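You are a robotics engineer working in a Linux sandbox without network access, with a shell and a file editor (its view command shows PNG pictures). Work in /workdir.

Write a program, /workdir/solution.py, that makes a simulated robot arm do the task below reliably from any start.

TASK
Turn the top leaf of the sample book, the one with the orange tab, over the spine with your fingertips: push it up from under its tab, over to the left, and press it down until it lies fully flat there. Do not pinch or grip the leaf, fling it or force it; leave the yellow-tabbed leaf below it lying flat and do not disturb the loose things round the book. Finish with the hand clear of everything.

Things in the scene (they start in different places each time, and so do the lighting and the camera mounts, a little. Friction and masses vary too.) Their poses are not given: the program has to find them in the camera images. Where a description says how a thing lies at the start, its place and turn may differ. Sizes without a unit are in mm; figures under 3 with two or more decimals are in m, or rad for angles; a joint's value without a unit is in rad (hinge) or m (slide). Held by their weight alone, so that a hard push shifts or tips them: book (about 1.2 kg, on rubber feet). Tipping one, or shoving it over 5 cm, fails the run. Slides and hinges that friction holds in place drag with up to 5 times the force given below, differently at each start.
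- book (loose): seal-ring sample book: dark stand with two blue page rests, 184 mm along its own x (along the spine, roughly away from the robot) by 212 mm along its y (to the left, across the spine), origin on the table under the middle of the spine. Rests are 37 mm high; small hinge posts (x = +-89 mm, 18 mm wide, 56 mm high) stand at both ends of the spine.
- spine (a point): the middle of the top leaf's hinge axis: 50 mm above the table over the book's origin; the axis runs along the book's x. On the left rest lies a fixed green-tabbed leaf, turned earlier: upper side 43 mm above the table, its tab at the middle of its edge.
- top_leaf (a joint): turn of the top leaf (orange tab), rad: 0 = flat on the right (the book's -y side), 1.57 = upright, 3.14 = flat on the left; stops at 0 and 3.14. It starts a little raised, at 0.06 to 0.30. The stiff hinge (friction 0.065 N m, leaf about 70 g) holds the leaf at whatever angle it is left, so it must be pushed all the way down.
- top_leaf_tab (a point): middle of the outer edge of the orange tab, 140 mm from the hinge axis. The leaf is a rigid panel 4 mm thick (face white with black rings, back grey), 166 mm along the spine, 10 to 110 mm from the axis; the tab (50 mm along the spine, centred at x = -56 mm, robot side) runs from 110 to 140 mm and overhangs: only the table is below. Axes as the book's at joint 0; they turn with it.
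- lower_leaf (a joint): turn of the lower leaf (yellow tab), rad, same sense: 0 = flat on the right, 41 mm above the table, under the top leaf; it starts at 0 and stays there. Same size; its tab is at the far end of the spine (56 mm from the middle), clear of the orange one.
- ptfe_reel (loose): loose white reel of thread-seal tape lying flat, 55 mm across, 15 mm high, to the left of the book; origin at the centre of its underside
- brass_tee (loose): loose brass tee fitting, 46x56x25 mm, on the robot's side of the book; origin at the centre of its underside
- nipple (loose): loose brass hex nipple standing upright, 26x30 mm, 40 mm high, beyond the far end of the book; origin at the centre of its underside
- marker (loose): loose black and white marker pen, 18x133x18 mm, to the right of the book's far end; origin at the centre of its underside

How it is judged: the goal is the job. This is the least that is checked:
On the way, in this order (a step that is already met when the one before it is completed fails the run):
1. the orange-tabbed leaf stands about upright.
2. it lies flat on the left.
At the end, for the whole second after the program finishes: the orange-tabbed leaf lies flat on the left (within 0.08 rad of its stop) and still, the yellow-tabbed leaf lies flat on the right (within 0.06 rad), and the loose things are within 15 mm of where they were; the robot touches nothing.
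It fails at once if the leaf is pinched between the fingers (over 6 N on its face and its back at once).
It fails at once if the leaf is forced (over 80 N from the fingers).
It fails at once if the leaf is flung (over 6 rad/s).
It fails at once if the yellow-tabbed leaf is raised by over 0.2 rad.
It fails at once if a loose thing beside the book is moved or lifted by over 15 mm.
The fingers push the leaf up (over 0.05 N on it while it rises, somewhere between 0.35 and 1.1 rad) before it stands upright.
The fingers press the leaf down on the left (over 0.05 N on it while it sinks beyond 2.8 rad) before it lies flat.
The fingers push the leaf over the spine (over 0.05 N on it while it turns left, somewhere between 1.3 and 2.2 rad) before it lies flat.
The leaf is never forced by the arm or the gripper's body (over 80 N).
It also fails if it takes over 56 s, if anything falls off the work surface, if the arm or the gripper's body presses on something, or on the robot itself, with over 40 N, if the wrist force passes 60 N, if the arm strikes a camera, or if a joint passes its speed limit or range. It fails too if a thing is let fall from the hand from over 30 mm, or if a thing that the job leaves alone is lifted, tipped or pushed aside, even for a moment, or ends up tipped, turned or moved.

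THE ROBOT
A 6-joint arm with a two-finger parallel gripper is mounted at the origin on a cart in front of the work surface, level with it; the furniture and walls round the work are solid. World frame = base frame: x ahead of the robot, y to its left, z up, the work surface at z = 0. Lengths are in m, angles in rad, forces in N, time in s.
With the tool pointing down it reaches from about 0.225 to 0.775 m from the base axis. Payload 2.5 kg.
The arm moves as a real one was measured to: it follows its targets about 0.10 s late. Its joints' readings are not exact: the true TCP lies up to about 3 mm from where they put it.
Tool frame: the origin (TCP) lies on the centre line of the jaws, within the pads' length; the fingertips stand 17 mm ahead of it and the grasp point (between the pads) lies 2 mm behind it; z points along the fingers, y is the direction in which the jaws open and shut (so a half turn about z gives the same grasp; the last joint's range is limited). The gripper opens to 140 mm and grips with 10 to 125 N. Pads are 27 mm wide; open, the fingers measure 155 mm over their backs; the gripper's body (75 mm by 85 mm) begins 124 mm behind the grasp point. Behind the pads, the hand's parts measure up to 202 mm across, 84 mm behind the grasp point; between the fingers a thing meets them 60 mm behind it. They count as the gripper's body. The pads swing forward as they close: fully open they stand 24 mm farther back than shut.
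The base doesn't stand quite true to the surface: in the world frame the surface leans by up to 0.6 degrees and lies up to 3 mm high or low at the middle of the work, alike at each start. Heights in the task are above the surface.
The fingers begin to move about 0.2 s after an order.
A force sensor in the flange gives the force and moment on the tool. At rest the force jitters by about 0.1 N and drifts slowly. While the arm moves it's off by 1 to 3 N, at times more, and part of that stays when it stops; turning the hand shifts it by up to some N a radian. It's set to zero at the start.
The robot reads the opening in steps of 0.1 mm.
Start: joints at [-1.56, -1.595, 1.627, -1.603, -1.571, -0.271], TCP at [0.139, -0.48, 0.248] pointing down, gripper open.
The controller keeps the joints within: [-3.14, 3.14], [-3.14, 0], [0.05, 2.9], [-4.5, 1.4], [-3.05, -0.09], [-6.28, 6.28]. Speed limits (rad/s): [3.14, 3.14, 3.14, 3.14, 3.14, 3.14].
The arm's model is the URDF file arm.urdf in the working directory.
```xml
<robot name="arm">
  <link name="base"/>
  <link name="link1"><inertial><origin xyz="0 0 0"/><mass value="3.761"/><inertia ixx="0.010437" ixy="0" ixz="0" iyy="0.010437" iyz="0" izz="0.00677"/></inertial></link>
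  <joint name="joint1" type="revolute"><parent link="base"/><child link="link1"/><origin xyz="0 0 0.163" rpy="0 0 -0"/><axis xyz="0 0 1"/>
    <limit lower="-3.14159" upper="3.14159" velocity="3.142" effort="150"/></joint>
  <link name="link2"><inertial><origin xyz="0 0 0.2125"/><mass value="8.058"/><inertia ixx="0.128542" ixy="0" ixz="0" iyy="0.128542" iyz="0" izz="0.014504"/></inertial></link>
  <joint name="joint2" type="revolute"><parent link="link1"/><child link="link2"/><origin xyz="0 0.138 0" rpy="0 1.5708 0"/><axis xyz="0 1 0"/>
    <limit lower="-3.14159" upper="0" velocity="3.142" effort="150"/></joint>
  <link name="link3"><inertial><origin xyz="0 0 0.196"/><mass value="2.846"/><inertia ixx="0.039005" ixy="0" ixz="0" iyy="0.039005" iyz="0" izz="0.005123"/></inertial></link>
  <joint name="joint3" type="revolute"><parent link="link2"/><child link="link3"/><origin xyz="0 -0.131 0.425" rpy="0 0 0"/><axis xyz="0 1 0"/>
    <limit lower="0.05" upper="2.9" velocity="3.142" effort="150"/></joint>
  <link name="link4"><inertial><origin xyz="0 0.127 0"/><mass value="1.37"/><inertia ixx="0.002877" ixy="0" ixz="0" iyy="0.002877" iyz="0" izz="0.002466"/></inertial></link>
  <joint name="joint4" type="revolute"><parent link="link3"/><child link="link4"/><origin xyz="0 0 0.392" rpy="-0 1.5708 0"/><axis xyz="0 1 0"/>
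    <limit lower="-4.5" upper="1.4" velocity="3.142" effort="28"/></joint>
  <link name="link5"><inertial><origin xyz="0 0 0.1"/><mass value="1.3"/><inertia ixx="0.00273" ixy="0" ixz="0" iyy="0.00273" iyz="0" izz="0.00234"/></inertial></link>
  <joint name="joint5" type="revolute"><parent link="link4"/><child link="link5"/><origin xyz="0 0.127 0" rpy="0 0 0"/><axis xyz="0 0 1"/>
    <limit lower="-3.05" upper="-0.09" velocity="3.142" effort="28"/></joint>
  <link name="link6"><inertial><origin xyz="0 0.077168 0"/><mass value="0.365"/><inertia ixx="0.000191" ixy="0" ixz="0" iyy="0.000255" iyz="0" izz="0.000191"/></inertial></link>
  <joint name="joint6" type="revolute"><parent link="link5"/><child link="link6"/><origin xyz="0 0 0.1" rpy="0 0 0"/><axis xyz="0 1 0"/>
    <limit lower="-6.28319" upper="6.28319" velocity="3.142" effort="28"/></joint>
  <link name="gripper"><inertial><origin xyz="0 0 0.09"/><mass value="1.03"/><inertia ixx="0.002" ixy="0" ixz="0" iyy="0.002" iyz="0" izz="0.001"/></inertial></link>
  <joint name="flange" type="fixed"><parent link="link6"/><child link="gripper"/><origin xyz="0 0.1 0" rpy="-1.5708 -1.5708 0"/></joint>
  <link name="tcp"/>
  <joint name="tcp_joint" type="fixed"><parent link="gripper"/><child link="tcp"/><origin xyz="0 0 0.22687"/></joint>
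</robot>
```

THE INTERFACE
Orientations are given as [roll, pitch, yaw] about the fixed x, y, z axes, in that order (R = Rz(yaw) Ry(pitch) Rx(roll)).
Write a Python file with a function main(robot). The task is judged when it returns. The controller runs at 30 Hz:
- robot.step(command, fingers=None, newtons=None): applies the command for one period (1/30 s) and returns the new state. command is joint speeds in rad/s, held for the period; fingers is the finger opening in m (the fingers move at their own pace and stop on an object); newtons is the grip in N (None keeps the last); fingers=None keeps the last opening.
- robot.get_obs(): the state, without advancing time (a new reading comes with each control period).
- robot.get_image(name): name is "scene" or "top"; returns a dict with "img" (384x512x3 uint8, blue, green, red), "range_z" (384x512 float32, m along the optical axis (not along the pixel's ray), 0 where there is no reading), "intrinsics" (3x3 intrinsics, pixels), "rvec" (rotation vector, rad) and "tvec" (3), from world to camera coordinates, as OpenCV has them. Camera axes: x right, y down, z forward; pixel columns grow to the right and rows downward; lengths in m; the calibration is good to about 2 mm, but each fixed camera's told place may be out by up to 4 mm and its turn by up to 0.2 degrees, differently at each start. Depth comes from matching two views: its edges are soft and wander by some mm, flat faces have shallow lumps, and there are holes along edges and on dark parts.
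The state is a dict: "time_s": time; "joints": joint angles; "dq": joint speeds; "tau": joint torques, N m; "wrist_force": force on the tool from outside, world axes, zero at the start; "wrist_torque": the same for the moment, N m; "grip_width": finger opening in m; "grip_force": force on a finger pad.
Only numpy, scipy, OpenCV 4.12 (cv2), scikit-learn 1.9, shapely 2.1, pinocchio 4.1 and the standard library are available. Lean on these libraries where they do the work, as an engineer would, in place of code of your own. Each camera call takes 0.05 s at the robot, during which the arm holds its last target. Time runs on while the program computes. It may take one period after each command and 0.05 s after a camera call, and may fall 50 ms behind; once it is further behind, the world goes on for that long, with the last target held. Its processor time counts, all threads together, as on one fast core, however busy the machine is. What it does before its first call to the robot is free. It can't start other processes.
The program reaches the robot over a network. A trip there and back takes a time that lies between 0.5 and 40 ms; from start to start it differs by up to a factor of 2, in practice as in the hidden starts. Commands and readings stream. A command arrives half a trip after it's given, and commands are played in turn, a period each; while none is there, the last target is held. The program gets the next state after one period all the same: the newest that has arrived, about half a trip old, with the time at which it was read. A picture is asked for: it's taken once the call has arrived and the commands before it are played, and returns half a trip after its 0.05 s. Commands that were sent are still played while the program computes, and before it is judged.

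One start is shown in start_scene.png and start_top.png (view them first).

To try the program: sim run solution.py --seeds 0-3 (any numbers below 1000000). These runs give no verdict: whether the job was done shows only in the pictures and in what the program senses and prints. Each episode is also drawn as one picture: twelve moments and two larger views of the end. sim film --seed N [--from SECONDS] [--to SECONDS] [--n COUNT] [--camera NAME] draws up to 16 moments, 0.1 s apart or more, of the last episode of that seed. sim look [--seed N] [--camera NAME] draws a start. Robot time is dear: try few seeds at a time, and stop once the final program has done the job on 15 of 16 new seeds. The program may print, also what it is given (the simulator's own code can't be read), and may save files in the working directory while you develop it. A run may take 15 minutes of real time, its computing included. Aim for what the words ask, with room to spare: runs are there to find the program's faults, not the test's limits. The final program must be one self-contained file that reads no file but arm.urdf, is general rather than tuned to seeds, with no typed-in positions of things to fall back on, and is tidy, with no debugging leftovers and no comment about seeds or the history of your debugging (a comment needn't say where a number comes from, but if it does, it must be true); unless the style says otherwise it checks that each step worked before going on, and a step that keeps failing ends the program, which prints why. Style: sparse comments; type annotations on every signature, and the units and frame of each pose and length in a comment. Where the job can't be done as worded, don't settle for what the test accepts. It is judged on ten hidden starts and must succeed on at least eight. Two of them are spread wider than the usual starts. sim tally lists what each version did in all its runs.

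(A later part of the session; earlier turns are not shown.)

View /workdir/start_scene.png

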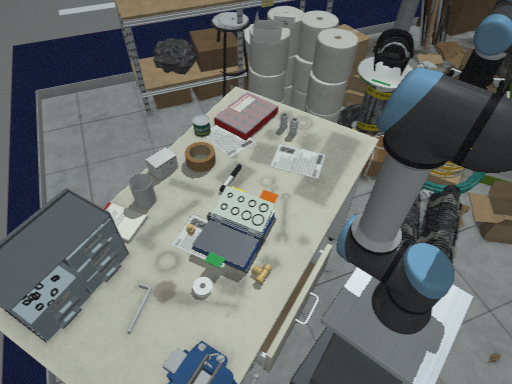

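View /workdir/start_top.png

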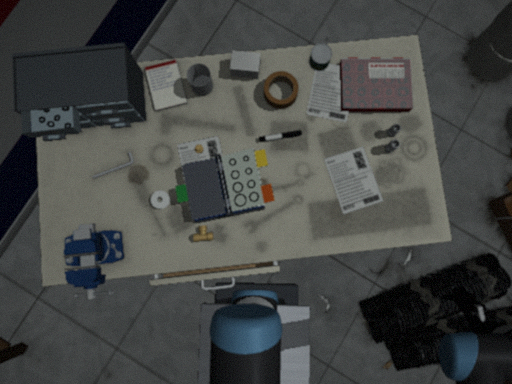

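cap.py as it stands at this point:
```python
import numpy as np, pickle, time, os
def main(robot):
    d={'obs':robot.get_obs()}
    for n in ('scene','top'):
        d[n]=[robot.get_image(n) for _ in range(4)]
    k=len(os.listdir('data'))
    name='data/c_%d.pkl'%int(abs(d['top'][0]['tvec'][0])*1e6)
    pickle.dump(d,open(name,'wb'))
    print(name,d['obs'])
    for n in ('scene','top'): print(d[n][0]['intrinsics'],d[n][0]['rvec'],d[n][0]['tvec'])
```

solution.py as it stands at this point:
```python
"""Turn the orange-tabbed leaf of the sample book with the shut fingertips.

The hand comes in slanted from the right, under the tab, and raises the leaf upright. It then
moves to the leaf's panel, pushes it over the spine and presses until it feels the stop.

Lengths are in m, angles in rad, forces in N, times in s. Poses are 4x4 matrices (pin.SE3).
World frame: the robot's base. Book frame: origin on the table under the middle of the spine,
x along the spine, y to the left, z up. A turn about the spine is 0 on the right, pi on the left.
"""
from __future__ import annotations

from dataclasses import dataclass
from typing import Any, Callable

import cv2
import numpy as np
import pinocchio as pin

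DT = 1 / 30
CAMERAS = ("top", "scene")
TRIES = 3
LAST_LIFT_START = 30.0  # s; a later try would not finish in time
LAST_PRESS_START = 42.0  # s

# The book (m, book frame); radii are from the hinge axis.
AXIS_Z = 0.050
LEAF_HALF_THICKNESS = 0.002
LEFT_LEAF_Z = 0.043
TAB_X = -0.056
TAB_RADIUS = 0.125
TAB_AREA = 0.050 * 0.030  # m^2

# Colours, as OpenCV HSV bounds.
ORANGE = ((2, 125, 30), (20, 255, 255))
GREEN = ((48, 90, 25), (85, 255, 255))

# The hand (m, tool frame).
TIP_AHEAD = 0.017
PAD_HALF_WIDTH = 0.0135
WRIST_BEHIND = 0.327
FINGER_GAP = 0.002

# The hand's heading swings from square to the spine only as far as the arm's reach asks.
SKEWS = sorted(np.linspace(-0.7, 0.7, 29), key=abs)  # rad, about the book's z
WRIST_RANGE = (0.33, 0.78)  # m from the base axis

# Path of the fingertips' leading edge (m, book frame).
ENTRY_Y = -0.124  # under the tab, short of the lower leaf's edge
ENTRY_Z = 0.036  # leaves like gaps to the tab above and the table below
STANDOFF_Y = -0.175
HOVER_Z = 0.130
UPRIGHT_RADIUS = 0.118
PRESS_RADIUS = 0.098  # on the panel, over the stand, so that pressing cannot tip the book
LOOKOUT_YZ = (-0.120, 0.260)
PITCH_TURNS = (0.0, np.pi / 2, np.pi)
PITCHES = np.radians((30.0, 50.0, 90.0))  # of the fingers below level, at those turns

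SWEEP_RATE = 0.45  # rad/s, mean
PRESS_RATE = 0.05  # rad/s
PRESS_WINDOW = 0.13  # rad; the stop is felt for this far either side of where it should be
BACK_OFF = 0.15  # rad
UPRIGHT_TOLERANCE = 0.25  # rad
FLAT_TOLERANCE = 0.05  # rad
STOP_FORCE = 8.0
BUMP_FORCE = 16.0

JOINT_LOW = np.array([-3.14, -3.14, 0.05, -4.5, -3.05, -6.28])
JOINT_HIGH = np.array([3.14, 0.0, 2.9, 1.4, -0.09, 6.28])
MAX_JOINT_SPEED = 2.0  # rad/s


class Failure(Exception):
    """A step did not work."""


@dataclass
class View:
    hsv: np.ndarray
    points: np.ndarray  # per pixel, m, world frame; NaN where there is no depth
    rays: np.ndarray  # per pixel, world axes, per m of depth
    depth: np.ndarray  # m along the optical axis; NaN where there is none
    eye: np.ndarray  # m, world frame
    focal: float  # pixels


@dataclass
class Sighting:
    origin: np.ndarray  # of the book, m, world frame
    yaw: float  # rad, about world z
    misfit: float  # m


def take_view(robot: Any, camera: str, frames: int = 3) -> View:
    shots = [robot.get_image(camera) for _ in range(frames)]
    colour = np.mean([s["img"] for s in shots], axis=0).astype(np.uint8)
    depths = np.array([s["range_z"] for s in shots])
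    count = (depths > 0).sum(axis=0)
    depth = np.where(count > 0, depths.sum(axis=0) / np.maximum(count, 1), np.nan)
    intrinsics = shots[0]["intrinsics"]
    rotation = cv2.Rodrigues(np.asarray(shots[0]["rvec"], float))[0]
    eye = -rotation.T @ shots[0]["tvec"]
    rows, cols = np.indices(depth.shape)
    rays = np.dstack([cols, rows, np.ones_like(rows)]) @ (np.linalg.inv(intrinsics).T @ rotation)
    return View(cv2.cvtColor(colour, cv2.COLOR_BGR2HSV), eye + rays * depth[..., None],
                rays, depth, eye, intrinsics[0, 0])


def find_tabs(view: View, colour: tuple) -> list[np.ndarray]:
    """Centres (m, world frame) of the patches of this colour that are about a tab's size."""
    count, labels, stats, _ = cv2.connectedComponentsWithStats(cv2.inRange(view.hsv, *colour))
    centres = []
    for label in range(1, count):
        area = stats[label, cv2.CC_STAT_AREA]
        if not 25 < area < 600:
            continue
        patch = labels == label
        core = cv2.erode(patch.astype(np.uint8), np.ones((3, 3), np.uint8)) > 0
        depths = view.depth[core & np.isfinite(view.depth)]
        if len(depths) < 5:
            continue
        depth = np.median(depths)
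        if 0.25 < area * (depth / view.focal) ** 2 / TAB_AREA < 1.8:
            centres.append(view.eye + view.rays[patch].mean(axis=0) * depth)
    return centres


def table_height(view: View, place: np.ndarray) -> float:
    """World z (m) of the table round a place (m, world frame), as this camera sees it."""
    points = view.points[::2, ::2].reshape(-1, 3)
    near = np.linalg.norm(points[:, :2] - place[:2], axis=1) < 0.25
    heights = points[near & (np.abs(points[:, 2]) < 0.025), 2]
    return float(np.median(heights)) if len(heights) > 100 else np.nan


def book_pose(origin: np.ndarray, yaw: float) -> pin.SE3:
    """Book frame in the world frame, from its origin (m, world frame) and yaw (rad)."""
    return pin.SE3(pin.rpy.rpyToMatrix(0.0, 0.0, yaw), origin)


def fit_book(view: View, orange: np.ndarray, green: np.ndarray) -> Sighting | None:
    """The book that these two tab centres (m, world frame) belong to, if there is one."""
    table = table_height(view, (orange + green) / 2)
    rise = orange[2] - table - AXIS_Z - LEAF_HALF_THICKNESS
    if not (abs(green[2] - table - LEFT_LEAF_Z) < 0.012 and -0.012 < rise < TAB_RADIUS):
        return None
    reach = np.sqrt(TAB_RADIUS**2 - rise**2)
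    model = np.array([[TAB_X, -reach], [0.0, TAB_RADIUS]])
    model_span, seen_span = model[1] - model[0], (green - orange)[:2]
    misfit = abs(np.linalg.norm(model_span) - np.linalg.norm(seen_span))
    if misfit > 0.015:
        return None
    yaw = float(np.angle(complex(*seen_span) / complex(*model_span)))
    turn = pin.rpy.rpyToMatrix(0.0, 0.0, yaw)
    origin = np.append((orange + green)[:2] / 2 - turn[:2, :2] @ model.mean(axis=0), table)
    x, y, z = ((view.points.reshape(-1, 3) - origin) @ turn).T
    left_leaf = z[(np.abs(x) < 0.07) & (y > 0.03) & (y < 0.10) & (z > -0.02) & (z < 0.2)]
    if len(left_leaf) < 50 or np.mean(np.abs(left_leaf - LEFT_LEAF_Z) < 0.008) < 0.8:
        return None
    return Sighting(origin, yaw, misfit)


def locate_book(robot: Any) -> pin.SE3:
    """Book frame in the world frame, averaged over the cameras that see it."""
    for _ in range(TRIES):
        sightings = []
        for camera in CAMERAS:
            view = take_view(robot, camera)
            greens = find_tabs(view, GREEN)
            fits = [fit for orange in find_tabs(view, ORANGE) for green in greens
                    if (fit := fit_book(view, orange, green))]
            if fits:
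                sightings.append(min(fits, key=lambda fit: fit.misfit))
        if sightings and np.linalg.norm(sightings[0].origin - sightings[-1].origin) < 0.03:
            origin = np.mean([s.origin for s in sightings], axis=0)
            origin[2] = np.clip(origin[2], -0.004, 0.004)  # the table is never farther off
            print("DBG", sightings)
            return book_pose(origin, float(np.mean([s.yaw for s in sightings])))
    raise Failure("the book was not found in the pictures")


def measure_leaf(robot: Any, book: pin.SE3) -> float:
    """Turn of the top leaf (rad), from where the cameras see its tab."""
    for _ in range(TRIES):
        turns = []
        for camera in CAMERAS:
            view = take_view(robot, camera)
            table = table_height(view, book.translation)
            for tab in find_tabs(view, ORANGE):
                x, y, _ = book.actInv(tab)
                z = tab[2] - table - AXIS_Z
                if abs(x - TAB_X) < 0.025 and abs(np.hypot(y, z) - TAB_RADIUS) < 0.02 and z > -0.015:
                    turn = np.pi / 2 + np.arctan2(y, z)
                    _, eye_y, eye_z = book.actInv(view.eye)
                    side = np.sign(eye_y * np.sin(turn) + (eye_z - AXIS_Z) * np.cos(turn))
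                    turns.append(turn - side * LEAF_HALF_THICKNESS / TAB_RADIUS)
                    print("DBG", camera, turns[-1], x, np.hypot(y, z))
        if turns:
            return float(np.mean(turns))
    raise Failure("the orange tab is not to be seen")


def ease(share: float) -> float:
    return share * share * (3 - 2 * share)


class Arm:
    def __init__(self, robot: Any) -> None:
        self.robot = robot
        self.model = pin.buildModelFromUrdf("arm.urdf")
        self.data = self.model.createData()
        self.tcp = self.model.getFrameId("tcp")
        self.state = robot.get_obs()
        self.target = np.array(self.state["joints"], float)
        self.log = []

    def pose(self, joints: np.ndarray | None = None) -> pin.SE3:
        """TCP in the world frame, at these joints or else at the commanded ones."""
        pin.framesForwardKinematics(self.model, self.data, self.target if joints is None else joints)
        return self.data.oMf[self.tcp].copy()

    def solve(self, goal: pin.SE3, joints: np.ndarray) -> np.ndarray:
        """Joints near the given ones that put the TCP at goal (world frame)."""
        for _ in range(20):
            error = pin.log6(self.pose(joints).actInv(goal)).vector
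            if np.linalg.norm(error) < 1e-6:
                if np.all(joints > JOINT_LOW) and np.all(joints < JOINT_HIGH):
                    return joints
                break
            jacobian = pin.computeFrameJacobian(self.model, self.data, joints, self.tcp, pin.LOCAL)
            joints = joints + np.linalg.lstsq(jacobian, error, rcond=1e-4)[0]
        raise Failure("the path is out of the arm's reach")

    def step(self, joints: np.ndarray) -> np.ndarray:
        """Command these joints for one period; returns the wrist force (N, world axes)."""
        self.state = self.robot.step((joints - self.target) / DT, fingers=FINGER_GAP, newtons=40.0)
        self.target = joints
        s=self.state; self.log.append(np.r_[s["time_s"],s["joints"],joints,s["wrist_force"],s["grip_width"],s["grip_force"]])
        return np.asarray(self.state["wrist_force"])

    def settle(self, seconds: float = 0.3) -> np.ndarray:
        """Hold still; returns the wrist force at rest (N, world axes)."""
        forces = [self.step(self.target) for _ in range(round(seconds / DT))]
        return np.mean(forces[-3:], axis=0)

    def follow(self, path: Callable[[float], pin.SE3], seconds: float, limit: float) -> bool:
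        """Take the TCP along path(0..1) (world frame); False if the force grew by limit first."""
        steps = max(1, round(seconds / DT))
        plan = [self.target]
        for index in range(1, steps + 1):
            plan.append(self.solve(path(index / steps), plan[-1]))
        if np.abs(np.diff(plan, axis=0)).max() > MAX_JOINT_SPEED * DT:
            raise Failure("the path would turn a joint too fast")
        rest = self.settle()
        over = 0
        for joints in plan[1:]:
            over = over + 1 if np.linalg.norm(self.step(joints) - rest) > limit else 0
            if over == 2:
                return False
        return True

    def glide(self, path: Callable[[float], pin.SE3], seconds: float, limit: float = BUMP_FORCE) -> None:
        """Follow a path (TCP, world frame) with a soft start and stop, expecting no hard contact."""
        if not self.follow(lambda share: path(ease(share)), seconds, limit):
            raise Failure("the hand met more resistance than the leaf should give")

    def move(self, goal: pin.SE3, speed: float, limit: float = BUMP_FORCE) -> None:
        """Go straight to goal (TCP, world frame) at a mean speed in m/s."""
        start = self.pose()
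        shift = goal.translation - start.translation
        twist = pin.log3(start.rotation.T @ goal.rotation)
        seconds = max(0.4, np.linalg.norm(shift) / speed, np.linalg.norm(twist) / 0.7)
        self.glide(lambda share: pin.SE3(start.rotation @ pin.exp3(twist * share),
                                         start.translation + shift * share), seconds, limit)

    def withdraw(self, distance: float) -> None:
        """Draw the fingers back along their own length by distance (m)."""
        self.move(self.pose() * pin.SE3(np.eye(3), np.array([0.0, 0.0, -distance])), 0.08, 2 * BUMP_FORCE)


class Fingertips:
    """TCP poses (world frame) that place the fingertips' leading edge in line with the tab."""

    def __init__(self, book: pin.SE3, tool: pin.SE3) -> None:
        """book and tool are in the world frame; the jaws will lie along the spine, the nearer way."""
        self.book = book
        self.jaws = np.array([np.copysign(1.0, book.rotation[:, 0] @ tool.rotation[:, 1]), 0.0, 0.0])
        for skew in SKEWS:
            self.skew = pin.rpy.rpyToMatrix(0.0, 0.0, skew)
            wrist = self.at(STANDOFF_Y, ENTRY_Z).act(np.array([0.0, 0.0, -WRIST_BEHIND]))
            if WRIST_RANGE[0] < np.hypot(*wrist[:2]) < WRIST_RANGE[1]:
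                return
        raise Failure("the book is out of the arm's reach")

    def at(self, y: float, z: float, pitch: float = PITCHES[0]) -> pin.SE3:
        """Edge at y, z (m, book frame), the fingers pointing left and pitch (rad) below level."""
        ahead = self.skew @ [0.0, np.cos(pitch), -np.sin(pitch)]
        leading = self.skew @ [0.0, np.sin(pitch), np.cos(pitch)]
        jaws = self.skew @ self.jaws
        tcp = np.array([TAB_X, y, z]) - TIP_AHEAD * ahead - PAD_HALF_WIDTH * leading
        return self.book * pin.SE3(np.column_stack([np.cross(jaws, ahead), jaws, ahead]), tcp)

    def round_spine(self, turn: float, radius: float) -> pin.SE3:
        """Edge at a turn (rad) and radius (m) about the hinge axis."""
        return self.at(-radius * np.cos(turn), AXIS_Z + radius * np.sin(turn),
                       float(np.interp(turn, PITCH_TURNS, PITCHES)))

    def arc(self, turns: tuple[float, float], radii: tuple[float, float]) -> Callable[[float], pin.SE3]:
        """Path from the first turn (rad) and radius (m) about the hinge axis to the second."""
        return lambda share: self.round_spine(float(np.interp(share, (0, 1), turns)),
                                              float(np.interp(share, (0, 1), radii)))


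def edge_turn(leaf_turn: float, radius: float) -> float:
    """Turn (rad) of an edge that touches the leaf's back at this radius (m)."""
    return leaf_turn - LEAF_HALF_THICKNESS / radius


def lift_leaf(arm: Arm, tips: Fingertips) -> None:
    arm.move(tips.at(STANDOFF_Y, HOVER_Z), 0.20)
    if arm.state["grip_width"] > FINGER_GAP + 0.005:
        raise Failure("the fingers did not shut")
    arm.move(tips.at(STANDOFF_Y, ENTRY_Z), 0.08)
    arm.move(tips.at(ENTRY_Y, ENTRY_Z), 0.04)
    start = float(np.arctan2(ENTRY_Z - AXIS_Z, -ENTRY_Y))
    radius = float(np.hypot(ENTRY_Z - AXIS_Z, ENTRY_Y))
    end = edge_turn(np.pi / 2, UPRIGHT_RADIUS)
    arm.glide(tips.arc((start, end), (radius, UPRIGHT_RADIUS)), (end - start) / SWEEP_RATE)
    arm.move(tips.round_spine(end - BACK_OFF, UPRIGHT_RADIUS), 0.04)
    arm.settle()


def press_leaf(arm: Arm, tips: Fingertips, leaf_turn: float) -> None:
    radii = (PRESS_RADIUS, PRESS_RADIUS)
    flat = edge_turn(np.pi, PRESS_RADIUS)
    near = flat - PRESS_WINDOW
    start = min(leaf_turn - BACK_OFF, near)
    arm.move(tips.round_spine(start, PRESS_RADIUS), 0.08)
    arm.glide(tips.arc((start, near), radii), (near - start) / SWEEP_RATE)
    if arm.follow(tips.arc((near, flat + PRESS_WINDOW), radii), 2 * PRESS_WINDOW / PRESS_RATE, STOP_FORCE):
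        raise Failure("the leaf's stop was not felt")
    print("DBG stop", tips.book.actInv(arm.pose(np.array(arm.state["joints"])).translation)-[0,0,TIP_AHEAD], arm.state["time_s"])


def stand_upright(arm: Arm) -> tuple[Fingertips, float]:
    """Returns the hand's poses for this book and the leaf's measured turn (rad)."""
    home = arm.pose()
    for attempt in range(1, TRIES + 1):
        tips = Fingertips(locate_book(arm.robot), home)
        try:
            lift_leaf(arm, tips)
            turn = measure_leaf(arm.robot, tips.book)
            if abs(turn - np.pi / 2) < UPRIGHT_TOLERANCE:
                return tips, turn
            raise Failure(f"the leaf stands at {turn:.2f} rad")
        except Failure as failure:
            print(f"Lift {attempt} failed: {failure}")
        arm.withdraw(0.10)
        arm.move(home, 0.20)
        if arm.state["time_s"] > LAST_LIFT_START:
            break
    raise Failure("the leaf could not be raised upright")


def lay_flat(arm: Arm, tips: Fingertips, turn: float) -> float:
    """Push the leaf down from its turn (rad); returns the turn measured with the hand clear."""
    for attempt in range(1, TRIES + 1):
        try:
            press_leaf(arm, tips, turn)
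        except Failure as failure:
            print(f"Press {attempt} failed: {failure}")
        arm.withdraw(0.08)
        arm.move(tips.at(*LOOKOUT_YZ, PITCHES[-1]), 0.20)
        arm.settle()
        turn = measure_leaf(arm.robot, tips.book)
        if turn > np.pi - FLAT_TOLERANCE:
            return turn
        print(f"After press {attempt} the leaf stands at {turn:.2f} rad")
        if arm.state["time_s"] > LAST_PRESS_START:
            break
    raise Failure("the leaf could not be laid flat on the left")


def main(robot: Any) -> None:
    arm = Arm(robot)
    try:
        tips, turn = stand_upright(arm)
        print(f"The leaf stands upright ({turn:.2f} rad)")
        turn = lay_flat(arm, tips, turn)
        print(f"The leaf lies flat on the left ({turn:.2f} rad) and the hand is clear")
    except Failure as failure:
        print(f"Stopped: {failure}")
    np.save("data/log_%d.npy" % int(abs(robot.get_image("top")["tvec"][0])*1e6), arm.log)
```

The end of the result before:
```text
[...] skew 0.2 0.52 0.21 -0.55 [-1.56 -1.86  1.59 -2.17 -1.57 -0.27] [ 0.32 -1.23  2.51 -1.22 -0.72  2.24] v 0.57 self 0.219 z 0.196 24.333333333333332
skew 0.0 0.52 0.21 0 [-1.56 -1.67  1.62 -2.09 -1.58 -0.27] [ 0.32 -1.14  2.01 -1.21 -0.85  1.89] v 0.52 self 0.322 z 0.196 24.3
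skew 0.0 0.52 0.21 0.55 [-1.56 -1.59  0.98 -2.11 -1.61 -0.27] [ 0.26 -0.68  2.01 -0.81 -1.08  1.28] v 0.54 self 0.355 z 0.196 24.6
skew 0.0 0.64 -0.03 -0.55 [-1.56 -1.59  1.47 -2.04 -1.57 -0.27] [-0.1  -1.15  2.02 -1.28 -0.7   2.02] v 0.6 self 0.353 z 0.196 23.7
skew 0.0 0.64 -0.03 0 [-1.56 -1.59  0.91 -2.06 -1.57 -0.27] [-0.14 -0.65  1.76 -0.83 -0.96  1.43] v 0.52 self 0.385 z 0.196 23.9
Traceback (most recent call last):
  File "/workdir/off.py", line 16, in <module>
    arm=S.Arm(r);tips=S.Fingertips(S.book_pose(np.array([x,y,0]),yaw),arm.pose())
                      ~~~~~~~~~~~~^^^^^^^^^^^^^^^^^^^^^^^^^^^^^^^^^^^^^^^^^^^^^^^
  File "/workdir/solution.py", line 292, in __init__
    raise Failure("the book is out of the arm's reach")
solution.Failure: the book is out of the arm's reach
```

```bash
cd /workdir; python - <<'E'
s=open('solution.py').read()
s=s.replace("WRIST_RANGE = (0.33, 0.78)","WRIST_RANGE = (0.32, 0.82)")
open('solution.py','w').write(s)
E
python off.py | grep -v 'DBG stop' | tail -18; sim run solution.py --seeds 0-1; ls pics
```

```text
skew 0.0 0.42 -0.03 -0.55 [-1.6  -2.04  1.62 -2.12 -1.57 -0.27] [-0.15 -1.34  2.3  -1.16 -0.99  1.97] v 0.76 self 0.213 z 0.196 23.133333333333333
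skew 0.0 0.42 -0.03 0 [-1.56 -1.93  1.49 -2.09 -1.58 -0.27] [-0.22 -0.96  2.32 -0.99 -1.17  1.35] v 0.65 self 0.286 z 0.196 23.066666666666666
skew 0.0 0.42 -0.03 0.55 [-1.56 -2.02  0.83 -2.04 -1.62 -0.27] [-0.38 -0.62  2.4  -0.68 -1.38  0.64] v 0.72 self 0.265 z 0.196 23.466666666666665
skew 0.45 0.42 0.21 -0.55 [-1.56 -2.02  1.63 -2.1  -1.57 -0.27] [ 0.37 -1.41  2.49 -1.12 -0.89  2.04] v 0.63 self 0.143 z 0.196 24.166666666666668
skew 0.0 0.42 0.21 0 [-1.56 -1.91  1.63 -2.12 -1.58 -0.27] [ 0.39 -1.3   2.23 -1.17 -0.94  1.96] v 0.65 self 0.248 z 0.196 24.033333333333335
skew 0.0 0.42 0.21 0.55 [-1.56 -1.8   1.37 -2.11 -1.62 -0.27] [ 0.33 -0.89  2.22 -0.95 -1.14  1.35] v 0.57 self 0.313 z 0.196 24.3
skew 0.0 0.52 -0.03 -0.55 [-1.56 -1.8   1.61 -2.11 -1.57 -0.27] [-0.12 -1.27  2.2  -1.22 -0.87  2.  ] v 0.59 self 0.308 z 0.196 23.3
skew 0.0 0.52 -0.03 0 [-1.56 -1.67  1.28 -2.12 -1.58 -0.27] [-0.17 -0.84  2.09 -0.94 -1.07  1.4 ] v 0.52 self 0.341 z 0.196 23.4
skew -0.3 0.52 -0.03 0.55 [-1.56 -1.74  0.63 -2.12 -1.59 -0.27] [-0.29 -0.53  2.19 -0.63 -1.14  1.03] v 0.78 self 0.319 z 0.196 23.833333333333332
skew 0.15 0.52 0.21 -0.55 [-1.56 -1.9   1.59 -2.21 -1.57 -0.27] [ 0.32 -1.23  2.55 -1.22 -0.71  2.29] v 0.57 self 0.216 z 0.196 24.333333333333332
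skew 0.0 0.52 0.21 0 [-1.56 -1.67  1.62 -2.09 -1.58 -0.27] [ 0.32 -1.14  2.01 -1.21 -0.85  1.89] v 0.52 self 0.322 z 0.196 24.3
skew 0.0 0.52 0.21 0.55 [-1.56 -1.59  0.98 -2.11 -1.61 -0.27] [ 0.26 -0.68  2.01 -0.81 -1.08  1.28] v 0.54 self 0.355 z 0.196 24.6
skew 0.0 0.64 -0.03 -0.55 [-1.56 -1.59  1.47 -2.04 -1.57 -0.27] [-0.1  -1.15  2.02 -1.28 -0.7   2.02] v 0.6 self 0.353 z 0.196 23.7
skew 0.0 0.64 -0.03 0 [-1.56 -1.59  0.91 -2.06 -1.57 -0.27] [-0.14 -0.65  1.76 -0.83 -0.96  1.43] v 0.52 self 0.385 z 0.196 23.9
skew -0.7 0.64 -0.03 0.55 [-1.56 -1.59  0.72 -2.1  -1.57 -0.27] [-0.23 -0.55  1.9  -0.84 -0.83  1.49] v 0.89 self 0.371 z 0.196 24.3
skew 0.0 0.64 0.21 -0.55 [-1.56 -1.71  1.23 -2.49 -1.57 -0.27] [ 0.26 -1.    2.46 -1.32 -0.54  2.39] v 0.54 self 0.246 z 0.196 24.6
skew 0.0 0.64 0.21 0 [-1.56 -1.59  1.31 -2.   -1.57 -0.27] [ 0.26 -0.94  1.7  -1.22 -0.76  1.83] v 0.47 self 0.379 z 0.196 24.633333333333333
skew -0.25 0.64 0.21 0.55 [-1.56 -1.59  0.69 -2.05 -1.59 -0.27] [ 0.21 -0.54  1.72 -0.77 -0.89  1.48] v 0.65 self 0.388 z 0.196 25.0
seed 0: ran (24.56 s)
  peaks (forces smoothed over 0.04 s; joint_speed as a share of its limit): {'wrist_N': 17.14, 'joint_speed': 0.17}
  printed:
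    DBG [Sighting(origin=array([5.86786891e-01, 2.52040359e-02, 3.91468241e-04]), yaw=-0.33698567792002554, misfit=np.float64(0.001661752964215113)), Sighting(origin=array([ 0.57866675,  0.02664056, -0.00108168]), yaw=-0.3356566246721388, misfit=np.float64(0.0014500643315132344))]
    DBG scene 1.5427307269137076 -0.06300892191773055 0.12978238587368549
    The leaf stands upright (1.54 rad)
    DBG stop [-0.05581201  0.08498426  0.04978353] 19.675
    DBG top 3.1486409178795842 -0.051364806634937824 0.12474524859021217
    DBG scene 3.1299499849404895 -0.06160882811130888 0.12300403906399922
    The leaf lies flat on the left (3.14 rad) and the hand is clear
seed 1: ran (23.76 s)
  peaks (forces smoothed over 0.04 s; joint_speed as a share of its limit): {'wrist_N': 17.38, 'joint_speed': 0.16}
  printed:
    DBG [Sighting(origin=array([ 0.55122709,  0.04268328, -0.00274084]), yaw=-0.1057790151697047, misfit=np.float64(0.0037438724470039986)), Sighting(origin=array([ 0.55720992,  0.03891274, -0.00646738]), yaw=-0.10046424064500992, misfit=np.float64(0.002934757310236069))]
    DBG scene 1.556613680028131 -0.05406318411532715 0.12698766944375864
    The leaf stands upright (1.56 rad)
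    DBG stop [-0.05580229  0.08387547  0.05377478] 18.8333
    DBG top 3.1397117422952814 -0.05937114515023668 0.1254011704847286
    DBG scene 3.1390664341379795 -0.05369756822713026 0.12272802810591332
    The leaf lies flat on the left (3.14 rad) and the hand is clear
seed 0 drawn, picture: /workdir/pics/film_8_0.png
seed 1 drawn, picture: /workdir/pics/film_8_1.png
2 run
film_8_0.png
film_8_1.png
scene.png
top.png
```

View /workdir/pics/film_8_0.png

```bash
cd /workdir; cat > lg.py <<'E'
import numpy as np,glob,sys
np.set_printoptions(precision=2,suppress=True,linewidth=160)
L=np.load(sys.argv[1])
for i,r in enumerate(L):
    if i%8==0 or np.linalg.norm(r[13:16])>7 and i%2==0: print(round(r[0],2),r[13:16],(abs(r[1:7]-r[7:13]).max()*1e3).round(1),r[16:]*[1000,1])
E
ls data; python lg.py data/log_9021.npy; sim film --seed 0 --from 4.5 --to 12 --n 12
```

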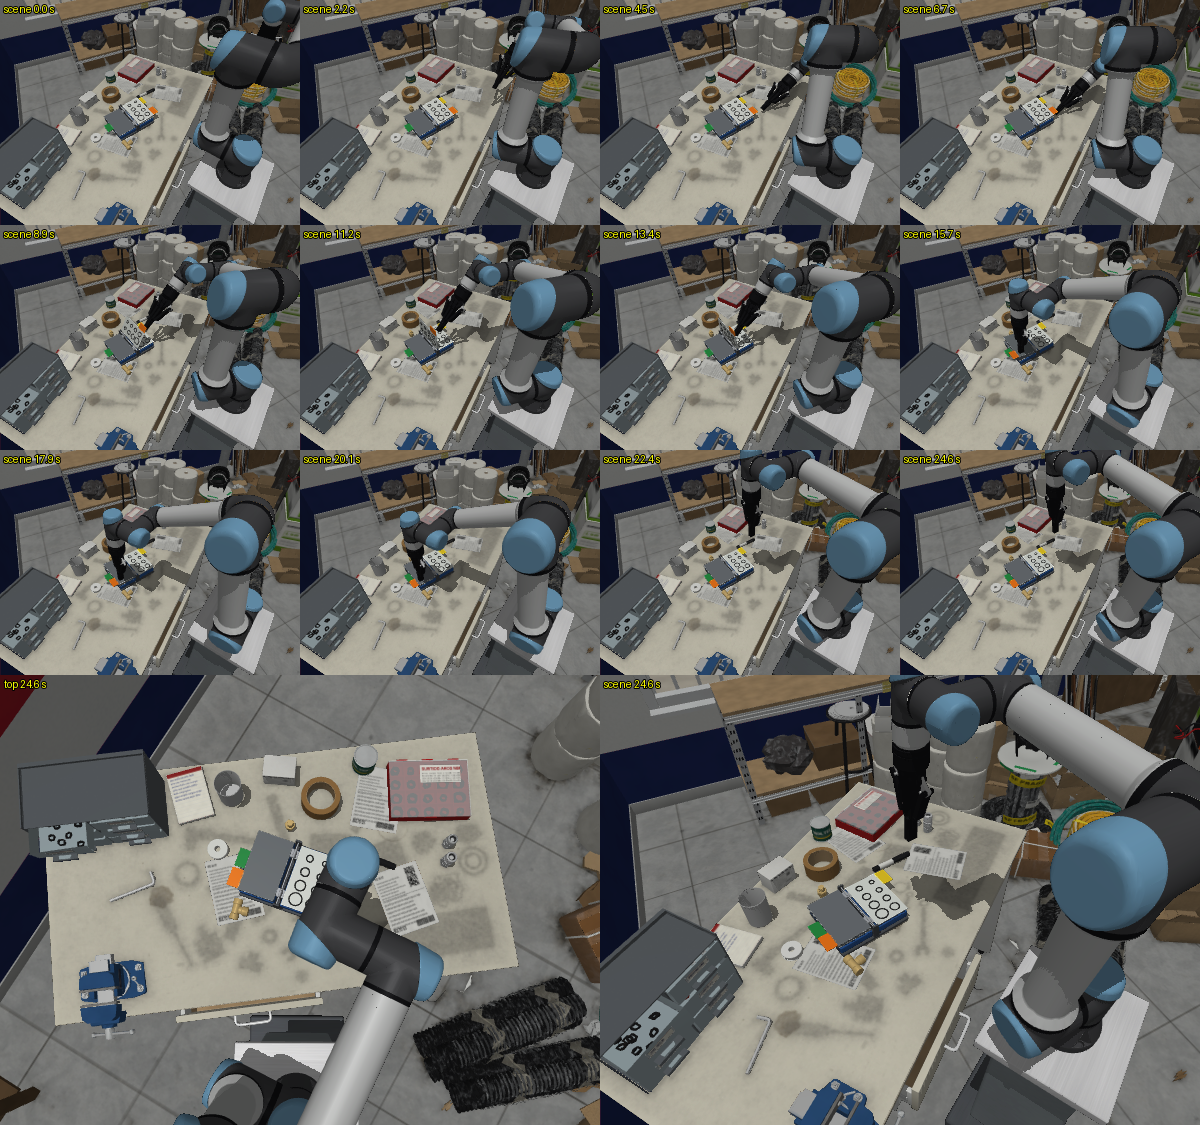

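```text
log_17588.npy
log_9021.npy
s0.pkl
s1.pkl
s2.pkl
s3.pkl
s4.pkl
s5.pkl
0.38 [ 0.07 -0.11 -0.12] 0.0 [140.01   0.  ]
0.65 [-0.   -0.01 -0.2 ] 0.0 [119.74   0.  ]
0.92 [-0.55 -0.42 -0.49] 23.3 [53.02  0.  ]
1.18 [ 0.16 -0.57  0.72] 46.1 [2.06 0.  ]
1.45 [ 0.21 -1.41  1.41] 56.8 [2.06 0.  ]
1.72 [1.57 0.74 2.24] 56.0 [2.06 0.  ]
1.98 [ 1.51 -1.8   3.35] 50.5 [2.06 0.  ]
2.25 [ 2.38 -2.04  4.92] 55.1 [2.06 0.  ]
2.52 [ 1.67 -3.13  4.29] 50.8 [2.06 0.  ]
2.78 [ 3.74 -3.28  3.42] 36.4 [2.06 0.  ]
2.85 [ 2.79 -4.34  5.3 ] 31.2 [2.06 0.  ]
2.98 [ 2.7  -4.15  5.22] 18.9 [2.06 0.  ]
3.05 [ 2.95 -4.2   5.27] 11.9 [2.06 0.  ]
3.25 [ 2.62 -4.34  5.43] 0.5 [2.06 0.  ]
3.32 [ 2.47 -4.41  5.24] 0.1 [2.06 0.  ]
3.38 [ 2.36 -4.25  5.15] 0.1 [2.06 0.  ]
3.45 [ 2.42 -4.22  5.4 ] 2.1 [2.06 0.  ]
3.52 [ 2.36 -4.01  5.53] 7.0 [2.06 0.  ]
3.58 [ 2.49 -4.25  5.82] 12.5 [2.06 0.  ]
3.65 [ 2.24 -3.96  5.41] 17.6 [2.06 0.  ]
3.72 [ 2.37 -4.08  5.57] 21.9 [2.06 0.  ]
3.78 [ 2.65 -4.53  6.16] 25.4 [2.06 0.  ]
3.85 [ 2.91 -4.18  5.89] 28.1 [2.06 0.  ]
3.98 [ 2.12 -3.86  6.05] 31.0 [2.06 0.  ]
4.05 [ 2.72 -4.04  5.43] 31.2 [2.06 0.  ]
4.12 [ 3.06 -4.79  5.47] 30.5 [2.06 0.  ]
4.18 [ 2.75 -4.88  5.18] 29.1 [2.06 0.  ]
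4.25 [ 2.83 -4.54  5.76] 26.8 [2.06 0.  ]
4.38 [ 1.77 -3.7   4.97] 19.8 [2.06 0.  ]
4.65 [ 2.63 -3.86  5.08] 1.3 [2.06 0.  ]
4.72 [ 2.43 -3.9   5.39] 0.4 [2.06 0.  ]
4.85 [ 2.48 -4.2   5.31] 0.0 [2.06 0.  ]
4.92 [ 2.61 -3.81  5.55] 0.7 [2.06 0.  ]
4.98 [ 2.53 -4.06  5.28] 2.2 [2.06 0.  ]
5.05 [ 2.24 -4.36  5.42] 3.9 [2.06 0.  ]
5.12 [ 2.01 -4.35  5.23] 5.5 [2.06 0.  ]
5.18 [ 2.29 -4.84  5.02] 6.8 [2.06 0.  ]
5.25 [ 2.29 -5.3   5.4 ] 7.9 [2.06 0.  ]
5.38 [ 2.56 -3.94  5.37] 9.4 [2.06 0.  ]
5.45 [ 2.28 -4.39  5.47] 9.8 [2.06 0.  ]
5.52 [ 2.02 -4.82  5.73] 10.0 [2.06 0.  ]
5.58 [ 2.22 -4.25  5.47] 10.1 [2.06 0.  ]
5.65 [ 2.02 -4.1   5.61] 10.0 [2.06 0.  ]
5.72 [ 2.89 -4.63  5.3 ] 9.6 [2.06 0.  ]
5.78 [ 2.68 -4.68  5.49] 9.0 [2.06 0.  ]
5.85 [ 2.71 -4.2   5.02] 8.2 [2.06 0.  ]
5.92 [ 2.96 -4.41  5.49] 7.1 [2.06 0.  ]
5.98 [ 2.66 -3.87  5.58] 5.7 [2.06 0.  ]
6.05 [ 2.48 -4.04  5.36] 4.1 [2.06 0.  ]
6.18 [ 2.53 -3.95  5.31] 0.8 [2.06 0.  ]
6.25 [ 2.52 -4.09  5.15] 0.2 [2.06 0.  ]
6.32 [ 2.72 -4.26  4.93] 0.1 [2.06 0.  ]
6.52 [ 2.57 -4.25  4.95] 1.1 [2.06 0.  ]
6.58 [ 2.67 -4.15  5.09] 2.5 [2.06 0.  ]
6.72 [ 2.62 -4.17  5.06] 5.4 [2.06 0.  ]
6.78 [ 2.22 -4.    4.89] 6.8 [2.06 0.  ]
6.85 [ 2.99 -4.04  5.16] 8.1 [2.06 0.  ]
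7.05 [ 2.58 -4.47  5.12] 10.8 [2.06 0.  ]
7.32 [ 3.23 -3.42  2.73] 18.4 [2.06 0.75]
7.58 [ 3.73 -3.37  2.16] 21.3 [2.06 0.79]
7.85 [ 3.36 -3.79  2.72] 22.4 [2.06 0.89]
8.12 [ 1.15 -5.96  4.27] 24.6 [2.06 1.08]
8.18 [ 1.34 -6.04  4.3 ] 25.5 [2.06 1.06]
8.25 [ 1.72 -6.78  4.37] 26.4 [2.06 1.01]
8.32 [ 1.43 -6.64  4.44] 27.2 [2.06 1.11]
8.38 [ 1.09 -6.54  4.83] 28.0 [2.06 1.12]
8.45 [ 1.06 -6.36  4.85] 28.6 [2.06 1.12]
8.52 [ 1.17 -5.92  4.44] 29.2 [2.06 1.12]
8.58 [ 1.72 -6.11  3.98] 29.6 [2.06 1.11]
8.65 [ 1.65 -7.47  4.12] 30.0 [2.06 1.11]
8.72 [ 1.95 -6.41  5.54] 30.2 [2.06 1.11]
8.78 [ 2.77 -5.93  4.84] 30.3 [2.06 1.1 ]
8.85 [ 1.25 -5.69  4.43] 30.2 [2.06 1.1 ]
8.92 [ 1.34 -6.1   5.64] 30.0 [2.06 1.1 ]
8.98 [ 1.47 -6.26  5.84] 29.6 [2.06 1.1 ]
9.05 [ 1.19 -6.36  5.33] 29.1 [2.06 1.09]
9.12 [ 1.51 -6.2   5.47] 28.5 [2.06 1.09]
9.18 [ 1.73 -5.95  5.88] 27.6 [2.06 1.09]
9.25 [ 1.83 -5.62  5.87] 26.7 [2.06 1.08]
9.32 [ 1.91 -5.48  5.48] 25.5 [2.06 1.08]
9.38 [ 1.97 -5.4   5.77] 24.3 [2.06 1.08]
9.45 [ 1.89 -5.27  6.15] 22.9 [2.06 1.07]
9.52 [ 1.67 -5.33  5.47] 21.3 [2.06 1.07]
9.58 [ 2.02 -5.23  6.07] 19.7 [2.06 1.07]
9.65 [ 2.28 -5.78  6.22] 17.9 [2.06 1.06]
9.72 [ 1.61 -5.24  5.63] 16.0 [2.06 1.06]
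9.78 [ 1.95 -5.11  5.87] 14.0 [2.06 1.06]
9.85 [ 2.24 -4.83  6.57] 12.0 [2.06 1.06]
9.92 [ 1.97 -4.7   6.12] 9.8 [2.06 1.06]
9.98 [ 1.7  -4.71  5.84] 7.5 [2.06 1.05]
10.05 [ 1.83 -4.53  5.84] 5.1 [2.06 1.05]
10.12 [ 2.54 -4.7   6.03] 2.7 [2.06 1.05]
10.18 [ 2.24 -4.54  6.03] 0.9 [2.06 1.05]
10.25 [ 1.94 -4.77  6.25] 0.3 [2.06 1.05]
10.32 [ 2.11 -4.99  6.11] 0.2 [2.06 1.05]
10.38 [ 2.   -4.83  6.23] 0.2 [2.06 1.05]
10.45 [ 2.16 -4.75  6.1 ] 1.3 [2.06 1.05]
10.52 [ 2.91 -3.55  5.03] 9.2 [2.06 0.53]
10.78 [ 2.36 -3.29  4.01] 21.9 [2.06 0.  ]
11.05 [ 3.23 -2.52  3.73] 0.4 [2.06 0.  ]
11.68 [ 2.96 -2.91  3.64] 0.0 [2.06 0.  ]
11.94 [ 3.45 -2.47  4.39] 12.1 [2.06 0.  ]
12.21 [ 2.85 -3.16  4.09] 11.4 [2.06 0.  ]
12.48 [ 2.66 -2.53  4.56] 0.1 [2.06 0.  ]
12.74 [ 2.9  -2.91  4.4 ] 5.6 [2.06 0.  ]
13.01 [ 3.33 -3.54  4.03] 13.7 [2.06 0.  ]
13.28 [ 2.67 -2.94  3.05] 22.8 [2.06 0.  ]
13.34 [ 1.76 -5.4   4.59] 29.1 [2.06 1.26]
13.41 [ 1.62 -5.02  4.96] 32.6 [2.06 1.26]
13.48 [ 0.9  -4.79  5.69] 34.6 [2.06 1.26]
13.54 [ 1.2  -4.18  5.61] 36.0 [2.06 1.26]
13.61 [ 1.31 -4.38  5.97] 37.1 [2.06 1.26]
13.68 [ 1.54 -4.16  6.54] 38.0 [2.06 1.25]
13.74 [ 1.28 -4.09  6.5 ] 38.7 [2.06 1.24]
13.81 [ 0.81 -4.37  6.75] 39.1 [2.06 1.24]
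13.88 [ 1.1  -3.57  6.3 ] 39.3 [2.06 1.24]
13.94 [ 0.87 -3.75  6.22] 39.3 [2.06 1.23]
14.01 [ 1.68 -3.72  6.66] 39.2 [2.06 1.23]
14.08 [ 2.25 -3.16  6.76] 38.8 [2.06 1.22]
14.21 [ 2.48 -2.91  6.42] 37.6 [2.06 1.21]
14.28 [ 2.31 -3.24  5.99] 36.9 [2.06 1.2 ]
14.34 [ 2.24 -2.82  6.01] 36.0 [2.06 1.2 ]
14.41 [ 2.95 -2.88  5.83] 34.9 [2.06 1.19]
14.61 [ 2.8  -2.32  5.85] 32.0 [2.06 1.18]
14.88 [ 3.02 -1.77  4.54] 30.2 [2.06 1.16]
15.14 [ 2.38 -0.35  4.35] 26.6 [2.06 1.15]
15.41 [ 3.47 -0.51  4.57] 21.4 [2.06 1.14]
15.68 [4.39 0.11 3.48] 15.0 [2.06 1.14]
15.94 [3.74 0.86 3.01] 7.4 [2.06 1.14]
16.21 [3.48 0.26 2.94] 0.9 [2.06 1.13]
16.48 [3.46 0.67 3.11] 2.4 [2.06 1.13]
16.74 [3.57 0.49 3.04] 3.0 [2.06 1.13]
17.01 [3.84 0.08 2.98] 3.0 [2.06 1.14]
17.27 [3.79 0.48 2.85] 3.0 [2.06 1.14]
17.54 [3.69 0.22 2.85] 3.0 [2.06 1.14]
17.81 [3.44 0.42 2.57] 3.0 [2.06 1.14]
18.08 [3.94 0.86 2.98] 3.0 [2.06 1.14]
18.34 [3.8  0.22 2.64] 3.0 [2.06 1.14]
18.61 [3.57 0.37 2.73] 3.0 [2.06 1.14]
18.88 [3.7  0.67 2.43] 3.0 [2.06 1.15]
19.14 [3.68 0.5  2.43] 3.0 [2.06 1.15]
19.41 [3.59 0.88 2.47] 2.5 [2.06 1.23]
19.61 [1.57 1.31 9.  ] 1.1 [2.06 4.54]
19.68 [ 0.04  1.08 12.44] 1.4 [2.06 6.22]
19.74 [-1.36  1.08 15.69] 1.3 [2.06 7.74]
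19.81 [-1.27  1.26 16.26] 1.3 [2.06 8.07]
19.88 [-1.83  1.1  16.46] 1.4 [2.06 8.07]
19.94 [-1.66  1.29 16.31] 1.4 [2.06 8.06]
20.01 [-1.86  1.22 16.16] 1.1 [2.06 8.05]
20.08 [-0.29  1.19 12.18] 4.9 [2.06 6.05]
20.21 [ 3.03 -1.72 -0.62] 17.2 [2.06 0.  ]
20.48 [ 3.19 -1.75 -0.33] 31.1 [2.06 0.  ]
20.74 [ 2.46 -1.96 -0.94] 26.8 [2.06 0.  ]
21.01 [ 2.99 -1.54  0.2 ] 4.9 [2.06 0.  ]
21.28 [ 3.43 -1.61 -0.07] 0.0 [2.06 0.  ]
21.54 [ 2.96 -0.62 -0.24] 25.3 [2.06 0.  ]
21.81 [ 3.99 -0.84 -0.64] 47.7 [2.06 0.  ]
22.08 [ 3.48 -2.37  0.55] 53.6 [2.06 0.  ]
22.34 [ 3.29 -1.51 -0.07] 37.9 [2.06 0.  ]
22.61 [ 2.26 -2.42  0.59] 4.0 [2.06 0.  ]
picture: /workdir/pics/part_0_0.png
```

View /workdir/pics/part_0_0.png

```bash
cd /workdir; sim film --seed 0 --from 6.3 --to 7.9 --n 4 --camera top; sim film --seed 0 --n 2 --camera side
```

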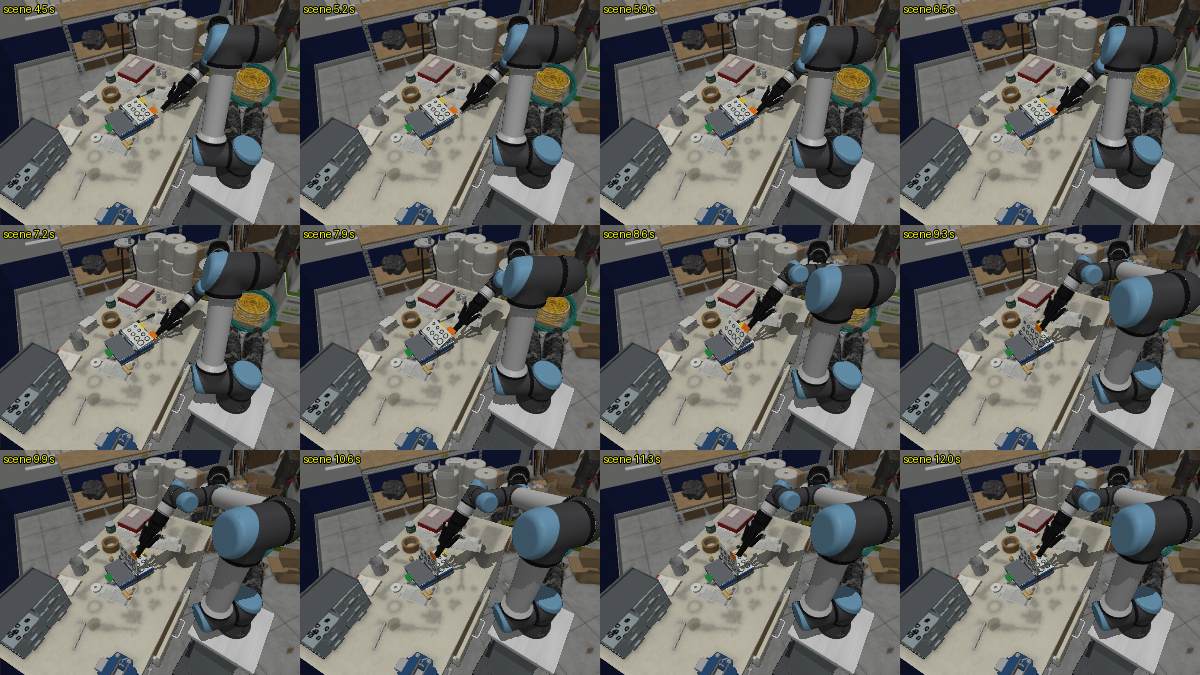

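```text
picture: /workdir/pics/part_1_0.png
refused: cameras: scene, top
```

```bash
cd /workdir; python - <<'E'
import re
s=open('solution.py').read()
s=''.join(l for l in s.splitlines(True) if 'DBG' not in l and 'self.log' not in l and 'np.save' not in l)
s=s.replace("ORANGE = ((2, 125, 30)","ORANGE = ((2, 140, 30)")
s=s.replace("BACK_OFF = 0.15","BACK_OFF = 0.2")
s=s.replace('''STOP_FORCE = 8.0
BUMP_FORCE = 16.0
''','''TOUCH_FORCE = 0.1  # on a pad
STOP_FORCE = 6.0  # this and the next two: change of the wrist force during a move
BUMP_FORCE = 16.0
TRAVEL_FORCE = 28.0  # long moves, where turning the hand shifts the reading
''')
s=s.replace("0.08, 2 * BUMP_FORCE)","0.08, TRAVEL_FORCE)")
s=s.replace("HOVER_Z), 0.20)","HOVER_Z), 0.20, TRAVEL_FORCE)").replace("arm.move(home, 0.20)","arm.move(home, 0.20, TRAVEL_FORCE)").replace("PITCHES[-1]), 0.20)","PITCHES[-1]), 0.20, TRAVEL_FORCE)")
s=s.replace('''def lift_leaf(arm: Arm, tips: Fingertips) -> None:
''','''def lift_leaf(arm: Arm, tips: Fingertips) -> float:
    """Push the leaf up from under its tab; returns its turn (rad)."""
''')
s=s.replace('''    arm.move(tips.round_spine(end - BACK_OFF, UPRIGHT_RADIUS), 0.04)
    arm.settle()
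''','''    touching = arm.state["grip_force"] > TOUCH_FORCE
    arm.move(tips.round_spine(end - BACK_OFF, UPRIGHT_RADIUS), 0.04)
    arm.settle()
    # Touch comes first: an upright leaf can be edge-on to both cameras.
    return np.pi / 2 if touching else measure_leaf(arm.robot, tips.book)
''')
s=s.replace('''            lift_leaf(arm, tips)
            turn = measure_leaf(arm.robot, tips.book)
''','''            turn = lift_leaf(arm, tips)
''')
s=s.replace("the leaf's measured turn (rad)","the leaf's turn (rad)")
s=s.replace('''print(f"The leaf stands upright ({turn:.2f} rad)")''','''print("The leaf stands upright")''')
s=s.replace('''leaf_turn: float) -> None:
''','''leaf_turn: float) -> None:
    """Push the leaf on from its turn (rad) until its stop is felt."""
''')
open('solution.py','w').write(s)
E
cat > mk.py <<'E'
import sys
s=open('solution.py').read().replace('def main(','def real_main(')
s+='''
CASES=%s
def main(robot):
    global locate_book, SKEWS
    import os, pickle
    k=len([f for f in os.listdir('data') if f.startswith('t_')]) 
    key=int(abs(robot.get_image("top")["tvec"][0])*1e6)
    case=CASES.get(key, CASES.get(None)); print(key,case)
    loc=locate_book; n=[0]; books=[]
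    def biased(r):
        b=loc(r); books.append(b); n[0]+=1
        return b*pin.SE3(np.eye(3),np.array(case['err'])) if (n[0]==1 or not case.get('once')) else b
    locate_book=biased
    if 'skew' in case: SKEWS=[case['skew']]
    log=[]
    class W:
        def get_obs(s): return robot.get_obs()
        def get_image(s,n): return robot.get_image(n)
        def step(s,*a,**k):
            o=robot.step(*a,**k); log.append(np.r_[o['time_s'],o['wrist_force'],o['grip_force']]); return o
    before={c:take_view(robot,c) for c in CAMERAS}
    real_main(W())
    after={c:take_view(robot,c) for c in CAMERAS}
    L=np.array(log); print('pad force, max per 0.5 s', [round(float(L[i:i+15,4].max()),1) for i in range(0,len(L),15)])
    for c in CAMERAS:
        for name,col in (('green',GREEN),('yellow',((22,140,30),(36,255,255)))):
            print(c,name,[[(books[0].actInv(p)*1e3).round(1).tolist() for p in find_tabs(v[c],col) if np.linalg.norm(books[0].actInv(p))<.2] for v in (before,after)])
'''%sys.argv[1]
open('trial.py','w').write(s)
E
python mk.py "{9021:dict(err=[0.005,0.007,0.005]),17588:dict(err=[-0.005,-0.008,-0.005]),11565:dict(err=[0,-0.035,0],once=True),13507:dict(err=[0,0,0],skew=0.5)}"; sim run trial.py --seeds 0,1,3,4
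```

```text
seed 0: ran (26.17 s)
  peaks (forces smoothed over 0.04 s; joint_speed as a share of its limit): {'wrist_N': 14.91, 'joint_speed': 0.17}
  printed:
    9021 {'err': [0.005, 0.007, 0.005]}
    The leaf stands upright
    The leaf lies flat on the left (3.14 rad) and the hand is clear
    pad force, max per 0.5 s [0.0, 0.0, 0.0, 0.0, 0.0, 0.0, 0.0, 0.0, 0.0, 0.0, 0.0, 0.0, 0.8, 0.8, 0.9, 1.1, 1.1, 1.1, 1.0, 1.0, 1.0, 0.0, 0.0, 0.0, 0.0, 1.2, 1.2, 1.1, 1.1, 1.0, 1.0, 1.0, 1.0, 1.0, 1.0, 1.0, 1.1, 1.1, 1.1, 1.2, 7.1, 7.1, 0.0, 0.0, 0.0, 0.0, 0.0]
    top green [[[3.4, 124.6, 42.6]], [[3.7, 126.5, 42.2]]]
    top yellow [[[60.1, -124.2, 41.1]], []]
    scene green [[[-5.2, 123.4, 42.0]], [[-3.3, 123.1, 41.5]]]
    scene yellow [[[53.1, -128.7, 41.5]], [[52.0, -123.7, 42.6]]]
seed 1: ran (23.12 s)
  peaks (forces smoothed over 0.04 s; joint_speed as a share of its limit): {'wrist_N': 16.72, 'joint_speed': 0.16}
  printed:
    17588 {'err': [-0.005, -0.008, -0.005]}
    The leaf stands upright
    The leaf lies flat on the left (3.14 rad) and the hand is clear
    pad force, max per 0.5 s [0.0, 0.0, 0.0, 0.0, 0.0, 0.0, 0.0, 0.0, 0.0, 0.0, 0.0, 0.0, 0.0, 0.0, 1.6, 1.5, 1.3, 1.3, 1.3, 1.3, 1.3, 0.0, 0.0, 0.0, 0.0, 1.6, 1.6, 1.5, 1.5, 1.4, 1.4, 1.8, 1.9, 3.7, 7.5, 0.0, 0.0, 0.0, 0.0, 0.0, 0.0]
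    top green [[[-3.0, 124.8, 43.8]], [[-2.4, 129.4, 43.5]]]
    top yellow [[[52.8, -121.9, 44.1]], [[55.3, -112.4, 46.0]]]
    scene green [[[2.2, 122.4, 40.9]], [[4.8, 124.6, 39.9]]]
    scene yellow [[], [[58.8, -123.2, 41.2]]]
seed 3: ran (41.93 s)
  peaks (forces smoothed over 0.04 s; joint_speed as a share of its limit): {'wrist_N': 18.86, 'joint_speed': 0.18}
  printed:
    11565 {'err': [0, -0.035, 0], 'once': True}
    Lift 1 failed: the orange tab is not to be seen
    The leaf stands upright
    The leaf lies flat on the left (3.14 rad) and the hand is clear
    pad force, max per 0.5 s [0.0, 0.0, 0.0, 0.0, 0.0, 0.0, 0.0, 0.0, 0.0, 0.0, 0.0, 0.0, 0.0, 0.0, 0.0, 0.0, 0.0, 0.0, 0.0, 0.0, 0.0, 0.0, 0.0, 0.0, 0.0, 0.0, 0.0, 0.0, 0.0, 0.0, 0.0, 0.0, 0.0, 0.0, 0.0, 0.0, 0.0, 0.0, 0.0, 0.0, 0.0, 0.0, 0.0, 0.0, 0.7, 0.8, 1.0, 1.0, 1.0, 0.9, 0.9, 0.9, 0.0, 0.0, 0.0, 0.0, 1.1, 1.0, 1.0, 0.9, 0.8, 0.8, 0.8, 0.8, 0.8, 0.8, 0.8, 0.8, 2.7, 8.7, 0.0, 0.0, 0.0, 0.0, 0.0, 0.0]
    top green [[[-2.1, 122.4, 43.5]], [[-2.3, 124.6, 42.6]]]
    top yellow [[[53.5, -126.3, 45.1]], [[57.9, -122.5, 46.8]]]
    scene green [[[1.8, 125.7, 41.4]], [[1.7, 125.7, 41.1]]]
    scene yellow [[[58.7, -131.6, 39.8]], [[58.4, -124.4, 40.8]]]
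seed 4: ran (24.8 s)
  peaks (forces smoothed over 0.04 s; joint_speed as a share of its limit): {'wrist_N': 13.84, 'joint_speed': 0.16}
  printed:
    13507 {'err': [0, 0, 0], 'skew': 0.5}
    The leaf stands upright
    The leaf lies flat on the left (3.15 rad) and the hand is clear
    pad force, max per 0.5 s [0.0, 0.0, 0.0, 0.0, 0.0, 0.0, 0.0, 0.0, 0.0, 0.0, 0.0, 0.0, 0.0, 0.0, 0.0, 0.6, 0.7, 0.7, 0.7, 0.6, 0.6, 0.6, 0.0, 0.0, 0.0, 0.0, 0.7, 0.6, 0.5, 0.5, 0.4, 0.4, 0.4, 0.4, 0.4, 0.4, 0.5, 6.3, 6.3, 0.0, 0.0, 0.0, 0.0, 0.0]
    top green [[[0.1, 123.2, 36.5]], [[-0.0, 126.0, 35.6]]]
    top yellow [[[54.3, -124.0, 38.9]], []]
    scene green [[[-0.6, 124.9, 46.5]], [[-0.6, 124.9, 46.7]]]
    scene yellow [[[58.5, -132.0, 45.4]], [[57.4, -123.0, 46.9]]]
seed 0 drawn, picture: /workdir/pics/film_12_0.png
seed 1 drawn, picture: /workdir/pics/film_12_1.png
seed 3 drawn, picture: /workdir/pics/film_12_3.png
seed 4 drawn, picture: /workdir/pics/film_12_4.png
4 run
```

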